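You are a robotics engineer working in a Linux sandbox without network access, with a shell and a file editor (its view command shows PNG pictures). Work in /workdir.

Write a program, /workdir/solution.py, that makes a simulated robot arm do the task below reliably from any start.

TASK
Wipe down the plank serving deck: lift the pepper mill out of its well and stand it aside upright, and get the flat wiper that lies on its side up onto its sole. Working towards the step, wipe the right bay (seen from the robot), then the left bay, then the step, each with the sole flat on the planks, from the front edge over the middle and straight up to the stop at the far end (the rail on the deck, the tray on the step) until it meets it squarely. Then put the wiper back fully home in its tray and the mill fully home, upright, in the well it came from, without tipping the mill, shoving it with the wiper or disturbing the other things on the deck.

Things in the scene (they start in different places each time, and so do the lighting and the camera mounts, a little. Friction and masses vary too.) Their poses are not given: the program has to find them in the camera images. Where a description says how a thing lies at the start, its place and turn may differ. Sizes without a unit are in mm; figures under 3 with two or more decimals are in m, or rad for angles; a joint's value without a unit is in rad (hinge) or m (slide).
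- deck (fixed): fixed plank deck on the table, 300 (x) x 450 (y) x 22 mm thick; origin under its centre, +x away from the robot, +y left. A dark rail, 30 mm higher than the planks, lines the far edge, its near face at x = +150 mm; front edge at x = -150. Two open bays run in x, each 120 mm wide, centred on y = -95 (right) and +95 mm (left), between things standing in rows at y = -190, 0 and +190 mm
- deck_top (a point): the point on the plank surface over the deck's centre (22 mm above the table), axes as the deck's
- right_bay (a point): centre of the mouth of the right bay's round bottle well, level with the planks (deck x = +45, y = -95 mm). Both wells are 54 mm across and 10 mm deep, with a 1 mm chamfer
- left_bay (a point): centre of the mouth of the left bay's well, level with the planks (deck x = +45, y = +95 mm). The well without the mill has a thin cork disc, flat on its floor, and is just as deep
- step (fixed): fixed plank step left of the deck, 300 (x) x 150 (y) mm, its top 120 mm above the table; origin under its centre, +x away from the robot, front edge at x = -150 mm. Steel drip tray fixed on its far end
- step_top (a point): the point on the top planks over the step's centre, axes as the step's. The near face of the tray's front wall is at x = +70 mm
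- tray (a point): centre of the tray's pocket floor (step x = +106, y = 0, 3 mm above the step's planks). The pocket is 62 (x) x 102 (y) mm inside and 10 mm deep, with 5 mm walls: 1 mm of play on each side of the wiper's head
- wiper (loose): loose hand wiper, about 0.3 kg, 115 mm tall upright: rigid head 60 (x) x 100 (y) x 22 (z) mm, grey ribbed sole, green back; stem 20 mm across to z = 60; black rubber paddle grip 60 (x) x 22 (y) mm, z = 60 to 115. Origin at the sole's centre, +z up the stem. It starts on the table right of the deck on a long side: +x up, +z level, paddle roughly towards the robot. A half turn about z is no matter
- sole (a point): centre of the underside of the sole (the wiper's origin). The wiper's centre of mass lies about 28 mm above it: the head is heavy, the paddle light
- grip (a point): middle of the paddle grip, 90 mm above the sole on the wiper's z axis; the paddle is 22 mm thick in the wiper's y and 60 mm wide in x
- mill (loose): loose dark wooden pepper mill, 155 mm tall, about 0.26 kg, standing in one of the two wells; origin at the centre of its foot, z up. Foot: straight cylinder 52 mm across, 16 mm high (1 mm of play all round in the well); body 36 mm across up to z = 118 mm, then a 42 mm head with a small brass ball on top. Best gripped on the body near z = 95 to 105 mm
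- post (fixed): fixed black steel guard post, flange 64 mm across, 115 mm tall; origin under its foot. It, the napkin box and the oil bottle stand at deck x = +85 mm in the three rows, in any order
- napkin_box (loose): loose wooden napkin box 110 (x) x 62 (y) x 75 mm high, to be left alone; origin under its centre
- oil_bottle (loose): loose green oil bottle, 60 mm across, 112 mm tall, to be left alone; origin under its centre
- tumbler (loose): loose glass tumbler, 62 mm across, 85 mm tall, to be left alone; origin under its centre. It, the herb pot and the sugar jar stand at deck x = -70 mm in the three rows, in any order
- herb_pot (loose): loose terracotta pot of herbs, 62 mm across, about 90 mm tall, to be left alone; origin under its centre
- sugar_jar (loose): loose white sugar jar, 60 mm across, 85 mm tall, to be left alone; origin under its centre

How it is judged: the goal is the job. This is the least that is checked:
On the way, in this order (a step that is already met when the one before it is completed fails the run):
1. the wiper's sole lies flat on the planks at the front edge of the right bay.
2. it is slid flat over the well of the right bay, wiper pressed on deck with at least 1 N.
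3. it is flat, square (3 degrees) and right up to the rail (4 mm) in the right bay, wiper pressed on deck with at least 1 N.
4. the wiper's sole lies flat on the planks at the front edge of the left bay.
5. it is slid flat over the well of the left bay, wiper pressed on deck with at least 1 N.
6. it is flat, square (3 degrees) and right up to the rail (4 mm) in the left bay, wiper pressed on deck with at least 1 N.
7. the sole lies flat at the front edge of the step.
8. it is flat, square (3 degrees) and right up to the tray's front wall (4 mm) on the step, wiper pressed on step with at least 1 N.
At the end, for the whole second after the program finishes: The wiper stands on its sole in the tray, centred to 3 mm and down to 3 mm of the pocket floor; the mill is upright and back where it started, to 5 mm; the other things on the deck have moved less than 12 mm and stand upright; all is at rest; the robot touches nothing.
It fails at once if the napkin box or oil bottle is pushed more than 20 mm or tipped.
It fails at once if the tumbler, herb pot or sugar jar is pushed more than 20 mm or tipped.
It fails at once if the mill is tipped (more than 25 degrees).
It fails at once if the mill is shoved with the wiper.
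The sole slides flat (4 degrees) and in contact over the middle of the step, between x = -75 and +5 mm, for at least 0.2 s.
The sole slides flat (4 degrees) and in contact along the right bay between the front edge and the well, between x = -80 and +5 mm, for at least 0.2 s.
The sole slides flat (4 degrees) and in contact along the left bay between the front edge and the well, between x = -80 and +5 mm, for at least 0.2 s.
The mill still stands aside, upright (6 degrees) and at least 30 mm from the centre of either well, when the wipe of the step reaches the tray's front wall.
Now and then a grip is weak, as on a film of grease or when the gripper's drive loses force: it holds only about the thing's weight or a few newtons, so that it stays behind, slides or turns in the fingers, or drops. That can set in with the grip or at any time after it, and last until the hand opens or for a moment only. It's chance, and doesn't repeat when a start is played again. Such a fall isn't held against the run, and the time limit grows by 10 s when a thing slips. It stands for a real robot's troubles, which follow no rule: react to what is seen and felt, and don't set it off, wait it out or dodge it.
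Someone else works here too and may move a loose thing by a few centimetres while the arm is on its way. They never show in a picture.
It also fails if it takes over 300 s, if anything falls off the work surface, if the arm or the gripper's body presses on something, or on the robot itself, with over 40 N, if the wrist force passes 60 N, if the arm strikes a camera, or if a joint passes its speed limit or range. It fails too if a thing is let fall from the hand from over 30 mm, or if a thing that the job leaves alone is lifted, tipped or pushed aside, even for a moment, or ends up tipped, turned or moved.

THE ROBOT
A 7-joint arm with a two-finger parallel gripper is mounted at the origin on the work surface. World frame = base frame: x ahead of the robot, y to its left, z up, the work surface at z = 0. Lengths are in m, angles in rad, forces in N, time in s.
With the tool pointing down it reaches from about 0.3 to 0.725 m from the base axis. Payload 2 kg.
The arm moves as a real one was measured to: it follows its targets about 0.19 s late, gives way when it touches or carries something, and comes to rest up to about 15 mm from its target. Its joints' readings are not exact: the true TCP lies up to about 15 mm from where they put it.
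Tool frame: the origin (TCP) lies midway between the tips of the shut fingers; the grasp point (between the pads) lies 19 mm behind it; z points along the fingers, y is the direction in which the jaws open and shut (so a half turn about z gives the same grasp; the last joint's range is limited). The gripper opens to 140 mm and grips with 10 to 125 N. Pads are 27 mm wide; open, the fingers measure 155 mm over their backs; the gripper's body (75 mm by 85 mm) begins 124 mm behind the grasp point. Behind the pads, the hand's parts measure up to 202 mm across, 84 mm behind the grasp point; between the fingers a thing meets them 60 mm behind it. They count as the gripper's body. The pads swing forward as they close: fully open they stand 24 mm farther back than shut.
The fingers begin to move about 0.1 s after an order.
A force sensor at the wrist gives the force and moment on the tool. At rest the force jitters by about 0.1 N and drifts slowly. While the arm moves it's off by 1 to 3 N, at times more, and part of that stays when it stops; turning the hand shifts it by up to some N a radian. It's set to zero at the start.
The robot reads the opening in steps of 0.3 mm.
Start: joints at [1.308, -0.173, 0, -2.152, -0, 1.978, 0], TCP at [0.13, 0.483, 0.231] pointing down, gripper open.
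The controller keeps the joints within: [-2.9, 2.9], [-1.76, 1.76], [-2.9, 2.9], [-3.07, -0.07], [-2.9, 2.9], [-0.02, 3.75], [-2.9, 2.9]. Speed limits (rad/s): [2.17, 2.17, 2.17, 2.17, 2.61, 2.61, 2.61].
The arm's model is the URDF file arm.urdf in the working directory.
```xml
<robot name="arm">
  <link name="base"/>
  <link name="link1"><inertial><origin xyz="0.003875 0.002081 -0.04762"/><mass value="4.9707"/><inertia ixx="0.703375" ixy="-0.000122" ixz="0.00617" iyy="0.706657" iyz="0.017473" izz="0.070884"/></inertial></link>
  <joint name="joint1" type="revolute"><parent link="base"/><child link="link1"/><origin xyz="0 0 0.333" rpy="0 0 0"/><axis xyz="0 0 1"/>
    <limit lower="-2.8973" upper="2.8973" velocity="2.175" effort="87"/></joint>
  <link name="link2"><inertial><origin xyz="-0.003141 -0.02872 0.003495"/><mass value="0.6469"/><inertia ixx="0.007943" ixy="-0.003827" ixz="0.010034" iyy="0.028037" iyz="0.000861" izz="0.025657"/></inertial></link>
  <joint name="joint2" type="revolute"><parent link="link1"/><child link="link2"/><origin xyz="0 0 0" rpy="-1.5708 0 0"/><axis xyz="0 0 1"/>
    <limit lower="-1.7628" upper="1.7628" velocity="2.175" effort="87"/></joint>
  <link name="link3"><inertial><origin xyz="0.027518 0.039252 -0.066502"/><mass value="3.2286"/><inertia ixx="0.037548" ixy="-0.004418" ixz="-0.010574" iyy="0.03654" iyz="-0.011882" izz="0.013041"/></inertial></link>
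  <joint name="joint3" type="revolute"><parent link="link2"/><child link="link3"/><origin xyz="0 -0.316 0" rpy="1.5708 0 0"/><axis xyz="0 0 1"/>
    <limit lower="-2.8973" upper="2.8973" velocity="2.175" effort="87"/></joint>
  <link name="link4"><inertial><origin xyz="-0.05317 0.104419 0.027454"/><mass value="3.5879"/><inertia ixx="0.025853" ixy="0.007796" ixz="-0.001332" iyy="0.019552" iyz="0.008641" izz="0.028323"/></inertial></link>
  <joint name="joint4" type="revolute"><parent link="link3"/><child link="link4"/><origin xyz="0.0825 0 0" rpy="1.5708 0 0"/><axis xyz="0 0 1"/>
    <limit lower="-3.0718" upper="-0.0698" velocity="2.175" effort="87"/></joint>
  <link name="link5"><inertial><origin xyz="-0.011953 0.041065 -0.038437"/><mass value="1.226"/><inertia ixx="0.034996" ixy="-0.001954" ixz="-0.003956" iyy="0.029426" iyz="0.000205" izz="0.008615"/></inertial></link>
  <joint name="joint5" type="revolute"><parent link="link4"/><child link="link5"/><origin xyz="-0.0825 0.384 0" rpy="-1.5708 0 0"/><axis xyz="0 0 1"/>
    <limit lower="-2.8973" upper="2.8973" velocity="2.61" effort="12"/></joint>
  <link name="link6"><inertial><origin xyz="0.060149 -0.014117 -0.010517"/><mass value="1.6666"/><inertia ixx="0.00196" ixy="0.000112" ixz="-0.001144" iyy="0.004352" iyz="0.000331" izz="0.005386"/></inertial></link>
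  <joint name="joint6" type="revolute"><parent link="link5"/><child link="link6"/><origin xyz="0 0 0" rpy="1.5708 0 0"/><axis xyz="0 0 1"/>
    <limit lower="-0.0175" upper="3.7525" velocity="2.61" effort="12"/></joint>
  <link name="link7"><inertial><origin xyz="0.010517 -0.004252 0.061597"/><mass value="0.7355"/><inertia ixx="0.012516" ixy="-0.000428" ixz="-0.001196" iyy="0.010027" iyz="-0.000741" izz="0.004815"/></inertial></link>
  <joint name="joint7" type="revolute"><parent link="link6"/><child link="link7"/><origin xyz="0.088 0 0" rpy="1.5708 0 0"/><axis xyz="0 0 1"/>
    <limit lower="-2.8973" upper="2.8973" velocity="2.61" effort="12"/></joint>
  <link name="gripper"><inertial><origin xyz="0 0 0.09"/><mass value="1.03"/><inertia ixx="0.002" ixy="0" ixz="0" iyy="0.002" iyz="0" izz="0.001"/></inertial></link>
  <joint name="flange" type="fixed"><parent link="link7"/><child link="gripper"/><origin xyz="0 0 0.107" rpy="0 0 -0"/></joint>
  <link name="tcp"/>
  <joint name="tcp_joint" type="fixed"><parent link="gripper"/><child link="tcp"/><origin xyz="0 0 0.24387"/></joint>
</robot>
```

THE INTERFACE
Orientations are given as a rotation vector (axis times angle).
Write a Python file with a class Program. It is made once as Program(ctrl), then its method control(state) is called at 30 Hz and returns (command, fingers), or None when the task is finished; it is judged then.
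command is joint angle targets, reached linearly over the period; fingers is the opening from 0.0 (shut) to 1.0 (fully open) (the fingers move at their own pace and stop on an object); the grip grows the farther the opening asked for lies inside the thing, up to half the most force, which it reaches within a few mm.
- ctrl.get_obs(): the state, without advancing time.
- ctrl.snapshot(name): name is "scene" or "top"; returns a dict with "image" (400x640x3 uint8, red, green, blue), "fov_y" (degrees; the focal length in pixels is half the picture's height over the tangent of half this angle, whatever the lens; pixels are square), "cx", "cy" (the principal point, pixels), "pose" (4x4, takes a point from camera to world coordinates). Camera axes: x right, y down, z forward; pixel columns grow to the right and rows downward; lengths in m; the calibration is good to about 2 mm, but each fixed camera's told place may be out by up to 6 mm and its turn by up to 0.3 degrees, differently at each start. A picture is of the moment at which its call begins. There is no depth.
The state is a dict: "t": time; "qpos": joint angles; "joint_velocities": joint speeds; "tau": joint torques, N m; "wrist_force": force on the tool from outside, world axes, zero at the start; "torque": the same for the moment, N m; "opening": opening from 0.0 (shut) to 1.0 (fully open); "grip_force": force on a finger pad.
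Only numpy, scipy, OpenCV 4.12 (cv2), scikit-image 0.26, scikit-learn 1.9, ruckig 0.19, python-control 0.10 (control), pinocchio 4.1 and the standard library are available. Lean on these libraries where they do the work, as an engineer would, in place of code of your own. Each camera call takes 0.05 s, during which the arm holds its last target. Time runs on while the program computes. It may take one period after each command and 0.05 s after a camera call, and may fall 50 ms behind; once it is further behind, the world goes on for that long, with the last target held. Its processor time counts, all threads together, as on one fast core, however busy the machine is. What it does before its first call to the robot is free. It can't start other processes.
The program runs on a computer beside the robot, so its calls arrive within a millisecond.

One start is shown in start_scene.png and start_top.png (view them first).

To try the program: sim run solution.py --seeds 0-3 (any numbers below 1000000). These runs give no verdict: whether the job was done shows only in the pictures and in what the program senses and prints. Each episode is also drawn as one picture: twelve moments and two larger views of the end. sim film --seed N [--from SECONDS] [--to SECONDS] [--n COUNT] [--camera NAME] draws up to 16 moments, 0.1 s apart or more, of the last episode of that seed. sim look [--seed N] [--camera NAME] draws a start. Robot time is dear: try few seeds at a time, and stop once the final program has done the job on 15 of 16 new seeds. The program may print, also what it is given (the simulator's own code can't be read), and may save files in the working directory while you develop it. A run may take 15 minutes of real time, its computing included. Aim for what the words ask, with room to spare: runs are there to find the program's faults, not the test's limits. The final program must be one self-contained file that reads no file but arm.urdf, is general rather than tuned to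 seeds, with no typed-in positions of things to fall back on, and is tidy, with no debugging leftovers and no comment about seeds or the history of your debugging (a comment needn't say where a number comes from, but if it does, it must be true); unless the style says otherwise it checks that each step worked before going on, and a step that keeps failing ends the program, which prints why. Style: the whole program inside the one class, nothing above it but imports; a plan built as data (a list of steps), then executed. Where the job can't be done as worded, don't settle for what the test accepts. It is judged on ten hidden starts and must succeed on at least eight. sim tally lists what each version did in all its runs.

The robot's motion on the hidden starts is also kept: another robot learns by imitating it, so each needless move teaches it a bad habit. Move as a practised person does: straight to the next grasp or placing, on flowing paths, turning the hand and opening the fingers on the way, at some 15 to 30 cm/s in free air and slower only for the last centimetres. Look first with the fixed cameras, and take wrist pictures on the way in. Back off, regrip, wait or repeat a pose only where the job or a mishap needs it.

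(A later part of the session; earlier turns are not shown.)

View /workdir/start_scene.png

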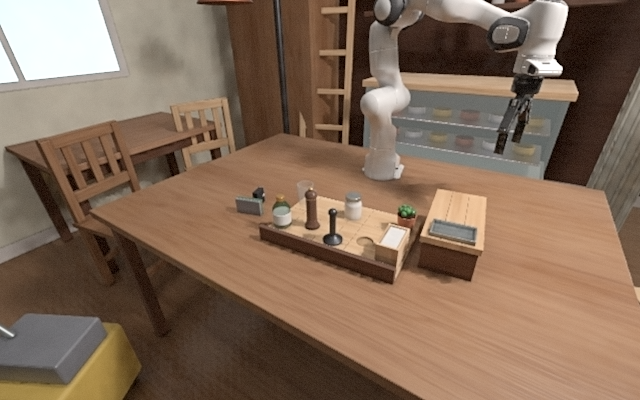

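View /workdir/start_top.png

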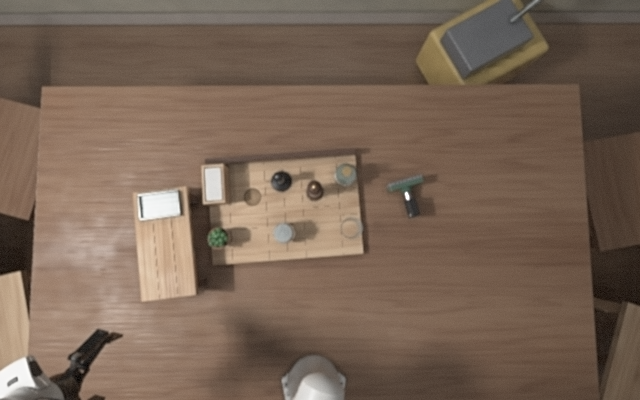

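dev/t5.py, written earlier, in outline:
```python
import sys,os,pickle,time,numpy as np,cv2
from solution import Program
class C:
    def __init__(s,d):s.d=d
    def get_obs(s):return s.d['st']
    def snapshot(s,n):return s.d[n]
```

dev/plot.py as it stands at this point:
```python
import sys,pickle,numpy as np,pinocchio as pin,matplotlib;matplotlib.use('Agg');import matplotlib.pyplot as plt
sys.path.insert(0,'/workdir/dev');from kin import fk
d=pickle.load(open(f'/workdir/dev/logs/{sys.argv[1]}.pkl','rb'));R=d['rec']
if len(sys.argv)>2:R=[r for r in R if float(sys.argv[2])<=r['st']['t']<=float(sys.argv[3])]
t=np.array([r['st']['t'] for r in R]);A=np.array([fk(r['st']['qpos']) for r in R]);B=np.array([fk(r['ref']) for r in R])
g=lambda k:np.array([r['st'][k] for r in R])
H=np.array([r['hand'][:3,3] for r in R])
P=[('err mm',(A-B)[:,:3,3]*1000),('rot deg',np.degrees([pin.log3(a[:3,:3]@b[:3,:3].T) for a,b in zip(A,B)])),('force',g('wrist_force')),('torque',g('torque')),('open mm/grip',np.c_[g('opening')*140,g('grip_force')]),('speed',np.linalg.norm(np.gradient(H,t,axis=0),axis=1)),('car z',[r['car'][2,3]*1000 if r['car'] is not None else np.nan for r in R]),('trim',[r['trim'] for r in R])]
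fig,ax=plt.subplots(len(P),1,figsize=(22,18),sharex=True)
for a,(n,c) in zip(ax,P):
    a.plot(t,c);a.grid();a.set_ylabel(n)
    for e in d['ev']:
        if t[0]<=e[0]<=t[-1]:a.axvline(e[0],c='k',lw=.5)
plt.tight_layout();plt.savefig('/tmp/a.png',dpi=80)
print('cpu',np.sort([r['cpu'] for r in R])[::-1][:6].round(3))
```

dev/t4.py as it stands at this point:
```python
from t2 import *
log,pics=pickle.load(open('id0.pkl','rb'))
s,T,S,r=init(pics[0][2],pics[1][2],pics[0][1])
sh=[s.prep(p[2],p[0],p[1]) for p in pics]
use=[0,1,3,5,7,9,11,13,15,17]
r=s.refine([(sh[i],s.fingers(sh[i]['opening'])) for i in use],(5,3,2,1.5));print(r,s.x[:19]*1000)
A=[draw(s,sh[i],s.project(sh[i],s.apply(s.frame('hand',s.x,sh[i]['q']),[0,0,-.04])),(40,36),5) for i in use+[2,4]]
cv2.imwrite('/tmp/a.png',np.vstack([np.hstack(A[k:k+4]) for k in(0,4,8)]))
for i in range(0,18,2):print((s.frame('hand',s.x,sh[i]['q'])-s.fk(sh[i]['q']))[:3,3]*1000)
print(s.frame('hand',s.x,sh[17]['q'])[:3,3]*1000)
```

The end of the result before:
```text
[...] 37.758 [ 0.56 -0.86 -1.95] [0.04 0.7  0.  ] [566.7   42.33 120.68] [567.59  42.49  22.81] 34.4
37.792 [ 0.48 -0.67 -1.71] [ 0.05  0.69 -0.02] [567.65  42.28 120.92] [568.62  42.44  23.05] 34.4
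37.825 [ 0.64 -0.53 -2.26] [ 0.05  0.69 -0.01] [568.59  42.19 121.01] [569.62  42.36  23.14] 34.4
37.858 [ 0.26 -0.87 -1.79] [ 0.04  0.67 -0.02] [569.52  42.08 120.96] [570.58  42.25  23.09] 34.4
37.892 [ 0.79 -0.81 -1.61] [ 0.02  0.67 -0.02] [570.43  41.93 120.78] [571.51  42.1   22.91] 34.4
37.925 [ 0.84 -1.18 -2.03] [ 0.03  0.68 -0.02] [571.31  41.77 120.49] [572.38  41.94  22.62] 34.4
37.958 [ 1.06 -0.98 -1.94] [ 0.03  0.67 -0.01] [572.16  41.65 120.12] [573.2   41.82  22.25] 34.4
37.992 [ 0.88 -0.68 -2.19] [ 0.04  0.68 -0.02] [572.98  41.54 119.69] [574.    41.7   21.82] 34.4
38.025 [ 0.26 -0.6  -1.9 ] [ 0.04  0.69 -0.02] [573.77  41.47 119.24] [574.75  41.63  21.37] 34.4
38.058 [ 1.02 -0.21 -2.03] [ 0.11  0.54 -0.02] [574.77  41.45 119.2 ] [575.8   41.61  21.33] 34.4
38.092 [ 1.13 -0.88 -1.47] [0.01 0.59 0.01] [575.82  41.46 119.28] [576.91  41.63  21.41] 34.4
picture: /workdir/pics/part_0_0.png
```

```bash
cd /workdir; cat > dev/t6.py <<'E'
import sys;sys.path.insert(0,'/workdir/dev')
from t5 import *
import pinocchio as pin
def load(P):
    p=Program(C({'st':P['st'],P['name']:P['shot']}));p.state=P['st'];p.estimate=P['est'].copy();p.covariance=P['cov'];p.anchor=dict(P['anchor']);p.where=P['where'];p.held=P['held'];p.in_hand=P['in_hand'];return p,p.shoot(P['name'])
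if __name__=='__main__':
  d=pickle.load(open(f'dev/logs/{sys.argv[1]}.pkl','rb'));A=[]
  for P in d['pics'][2:]:
    p,sh=load(P);t=P['st']['t']
    if p.held:
        if P['name']=='top':continue
        th=p.held;pl=p.carried();plane=p.hand()@p.pose(roll=np.pi/2);c=time.process_time();f,sc=p.locate(sh,th,pl,.02,.3,plane)
    else:
        th='wiper' if 6<t<16 else 'mill';pl=p.where[th];c=time.process_time();f,sc=p.locate(sh,th,pl,.06,.3*(th=='wiper'))
    c=time.process_time()-c
    pts,_=p.outline(sh,pl,p.solids[th],48);vis=p.in_view(sh,p.apply(pl,pts)).mean()
    e=np.linalg.inv(pl)@f;print(f'{t:.1f}',P['name'],th,p.held,f'score {sc:.2f} vis {vis:.2f} cpu {c:.3f}',e[:3,3]*1000,np.degrees(pin.log3(e[:3,:3])))
    o=overlay(p,sh,f,p.solids[th],(33,36),3);cv2.putText(o,f'{t:.1f}',(3,15),0,.5,(0,255,255));A.append(o)
  A+=[A[0]*0]*(-len(A)%9)
  cv2.imwrite('/tmp/a.png',np.vstack([np.hstack(A[k:k+9]) for k in range(0,len(A),9)]))
E
python dev/t6.py r509_-51
```

View /tmp/a.png

```text
0.8 scene mill None score 0.84 vis 0.84 cpu 0.006 [-11.5  -7.5   0. ] [0.  0.  0.4]
1.3 scene mill None score 0.84 vis 0.84 cpu 0.005 [1.8 3.1 0. ] [0.  0.  1.3]
1.7 scene mill None score 0.80 vis 0.84 cpu 0.005 [-10.9  -7.4   0. ] [0.  0.  0.3]
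2.2 scene mill None score 0.84 vis 0.80 cpu 0.004 [2.1 2.4 0. ] [0.  0.  0.8]
2.7 scene mill None score 0.86 vis 0.80 cpu 0.005 [-1.6 -0.6  0. ] [0.  0.  0.6]
5.0 scene mill mill score 0.70 vis 1.00 cpu 0.008 [-3.9 -0.   2. ] [ 0.   4.5 -0. ]
6.2 scene wiper None score 0.64 vis 0.72 cpu 0.011 [-0.   6.3 22. ] [17.  0.  0.]
6.2 top wiper None score 0.86 vis 1.00 cpu 0.012 [ 0.  -3.1 -0.2] [1.6 0.  0. ]
6.9 scene wiper None score 0.64 vis 0.72 cpu 0.011 [-0.   2.3 25.7] [14.6  0.   0. ]
7.1 scene wiper None score 0.64 vis 0.72 cpu 0.011 [-0.   7.3 22.4] [16.8 -0.   0. ]
7.2 top wiper None score 0.85 vis 1.00 cpu 0.012 [ 0.  -2.5 -0.3] [0.3 0.  0. ]
7.3 scene wiper None score 0.63 vis 0.72 cpu 0.011 [-0.   4.5 24.1] [17.  0.  0.]
7.8 scene wiper None score 0.60 vis 0.72 cpu 0.011 [-0.   2.5 24.2] [14.9  0.   0. ]
8.0 scene wiper None score 0.67 vis 0.72 cpu 0.012 [-0.   1.6 24.6] [16.6  0.   0. ]
8.1 top wiper None score 0.80 vis 0.62 cpu 0.013 [ 0.  -1.6 -1. ] [-0.4  0.  -0. ]
8.3 scene wiper None score 0.63 vis 0.72 cpu 0.012 [-0.   5.1 22.1] [17.  0.  0.]
8.7 scene wiper None score 0.63 vis 0.72 cpu 0.011 [-0.   3.1 22.8] [15.9  0.   0. ]
8.9 scene wiper None score 0.62 vis 0.72 cpu 0.011 [-0.   3.  23.1] [16.8  0.   0. ]
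9.0 top wiper None score 0.78 vis 1.00 cpu 0.012 [ 0.  -4.2 -0. ] [1.6 0.  0. ]
9.2 scene wiper None score 0.63 vis 0.72 cpu 0.011 [-0.   3.4 23.5] [16.3  0.   0. ]
9.8 scene wiper None score 0.59 vis 0.72 cpu 0.011 [-0.  -0.2 24.7] [14.6  0.   0. ]
9.9 top wiper None score 0.72 vis 0.97 cpu 0.019 [ 0.  -2.1 -0.2] [ 0.2 -0.   0. ]
10.7 scene wiper wiper score 0.64 vis 0.72 cpu 0.006 [ 7.7 -0.  17.2] [ 0.  -5.4  0. ]
11.6 scene wiper wiper score 0.58 vis 0.83 cpu 0.007 [-10.6  -0.   19.9] [-0. 17. -0.]
12.5 scene wiper wiper score 0.75 vis 0.74 cpu 0.007 [-4.7 -0.   1.8] [-0.  -3.7  0. ]
13.8 scene wiper None score 0.78 vis 0.72 cpu 0.011 [-20.   -6.9  -0.1] [-0.  -0.   1.5]
13.9 top wiper None score 0.36 vis 0.00 cpu 0.008 [49.1 64.9  0.3] [ 0.   0.  -8.6]
14.7 scene wiper None score 0.79 vis 0.72 cpu 0.011 [-22.2  -1.7  -0.1] [-0.  -0.  16.1]
14.8 top wiper None score 0.27 vis 0.00 cpu 0.008 [49.7  4.7  0.1] [  0.    0.  -17.2]
18.6 scene wiper wiper score 0.55 vis 0.94 cpu 0.007 [-6.9  0.   2.4] [ 0. -6.  0.]
19.5 scene wiper wiper score 0.55 vis 0.81 cpu 0.007 [-33.8   0.    0.9] [ 0.  10.4  0. ]
20.4 scene wiper wiper score 0.73 vis 0.90 cpu 0.007 [-19.7  -0.    2.4] [-0.   0.4 -0. ]
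24.2 scene wiper wiper score 0.60 vis 1.00 cpu 0.007 [-18.8  -0.   -8.5] [ 0. -2.  0.]
25.1 scene wiper wiper score 0.78 vis 1.00 cpu 0.006 [3.2 0.  9.5] [ -0.  -13.9   0. ]
26.0 scene wiper wiper score 0.55 vis 1.00 cpu 0.007 [ 2.9 -0.   8.2] [  0.  -17.5   0. ]
29.1 scene wiper wiper score 0.61 vis 1.00 cpu 0.007 [6.8 0.  8.6] [  0.  -19.9   0. ]
32.0 scene mill None score 0.54 vis 1.00 cpu 0.005 [-2.4 -1.4  0. ] [-0.  -0.  -0.1]
32.0 top mill None score 0.75 vis 1.00 cpu 0.004 [-1.   0.5  0. ] [0.  0.  0.1]
32.8 scene mill None score 0.52 vis 1.00 cpu 0.004 [-2.3 -1.3  0. ] [-0.  -0.  -0.2]
32.9 scene mill None score 0.54 vis 1.00 cpu 0.004 [-2.4 -1.5  0. ] [-0.  -0.  -0.2]
33.0 top mill None score 0.75 vis 1.00 cpu 0.005 [-0.6 -0.2  0. ] [0.  0.  0.9]
33.2 scene mill None score 0.55 vis 1.00 cpu 0.004 [-2.3 -1.5  0. ] [-0.  -0.  -0.3]
33.7 scene mill None score 0.58 vis 1.00 cpu 0.005 [-1.1 -2.3  0. ] [-0.  -0.  -0.8]
33.8 scene mill None score 0.58 vis 1.00 cpu 0.004 [-1.8 -1.5  0. ] [-0.  -0.  -0.9]
33.9 top mill None score 0.47 vis 0.06 cpu 0.003 [-61.2   9.2   0.1] [-0.  0.  0.]
34.2 scene mill None score 0.61 vis 1.00 cpu 0.004 [ 6.5  0.4 -0. ] [-0. -0. -0.]
34.7 scene mill None score 0.58 vis 1.00 cpu 0.005 [-1.4 -2.6  0. ] [-0. -0. -1.]
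34.8 top mill None score 0.54 vis 0.00 cpu 0.003 [44.  64.5 -0.3] [-0.  0.  0.]
35.7 scene mill mill score 0.51 vis 1.00 cpu 0.007 [35.5  0.   2. ] [ -0. -14.   0.]
36.6 scene mill mill score 0.78 vis 1.00 cpu 0.006 [ 2.5 -0.   6.2] [0.  3.5 0. ]
```

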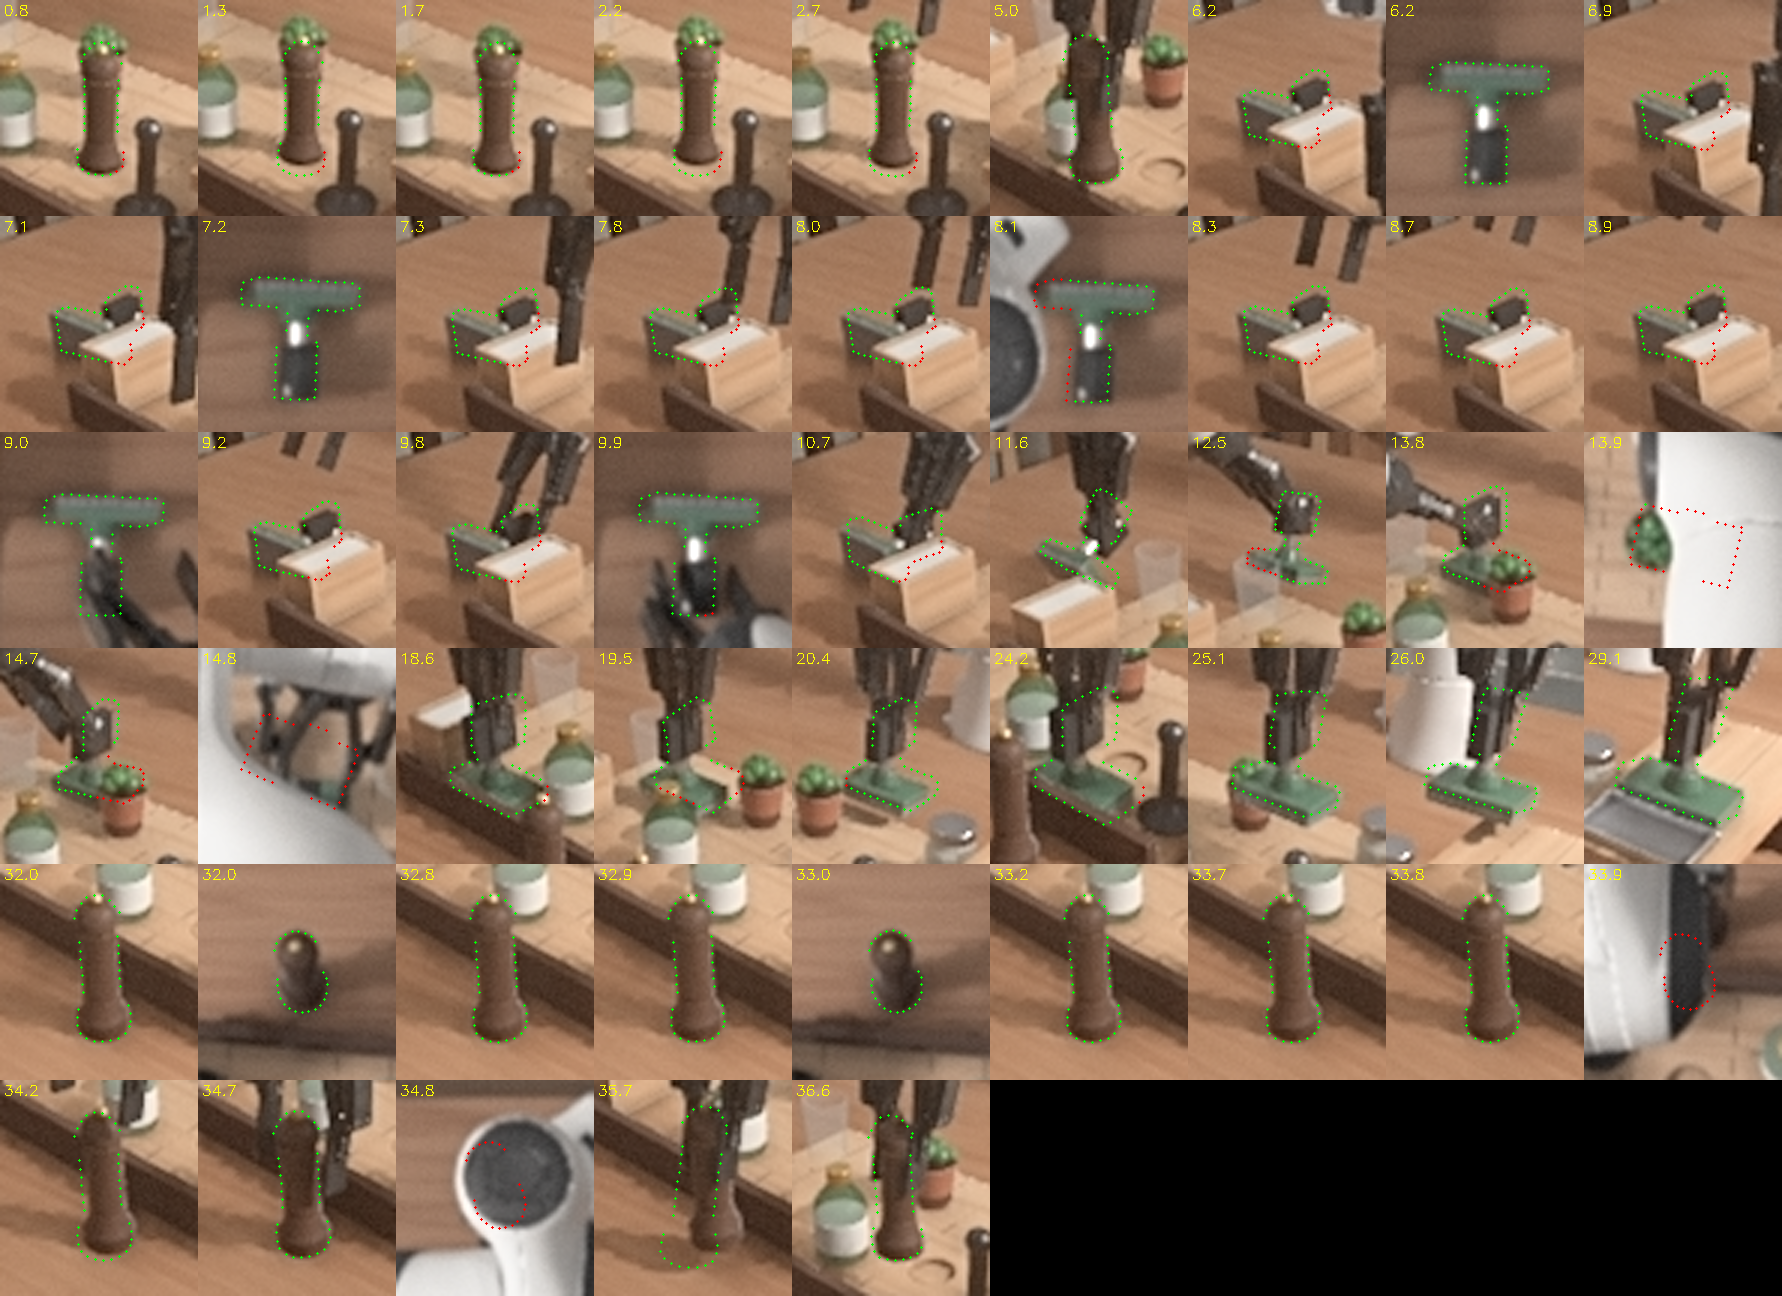

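```bash
cd /workdir; cat > dev/t7.py <<'E'
import sys;sys.path.insert(0,'/workdir/dev')
from t6 import *
d=pickle.load(open(f'dev/logs/r509_-51.pkl','rb'));A=[]
for P in d['pics'][2:]:
    t=P['st']['t']
    if not any(abs(t-x)<.045 for x in(7.2,11.6,12.5,20.4,26.0,29.1,13.8,19.5)):continue
    p,sh=load(P);pl=p.carried() if p.held else p.where['wiper']
    im=sh['image'].astype(np.float32);b=cv2.GaussianBlur(im,(0,0),1.2);m=im[150:350:4,150:500:4].reshape(-1,3);al=np.median(m[:,1]/m[:,0])
    f1=(b[...,1]-al*b[...,0])/m.mean();f2=(im[...,1]-im[...,0])/m.mean()
    col=[overlay(p,sh,pl,p.solids['wiper'],(25,26),5)]
    for f in (f1*450+40,f2*350+150,sh['cool']*100+110):
        s2=dict(sh,image=np.repeat(np.clip(f,0,255).astype(np.uint8)[...,None],3,2));col.append(overlay(p,s2,pl,p.solids['wiper'],(25,26),5))
    A.append(np.vstack(col))
cv2.imwrite('/tmp/a.png',np.hstack(A))
E
python dev/t7.py
```

View /tmp/a.png

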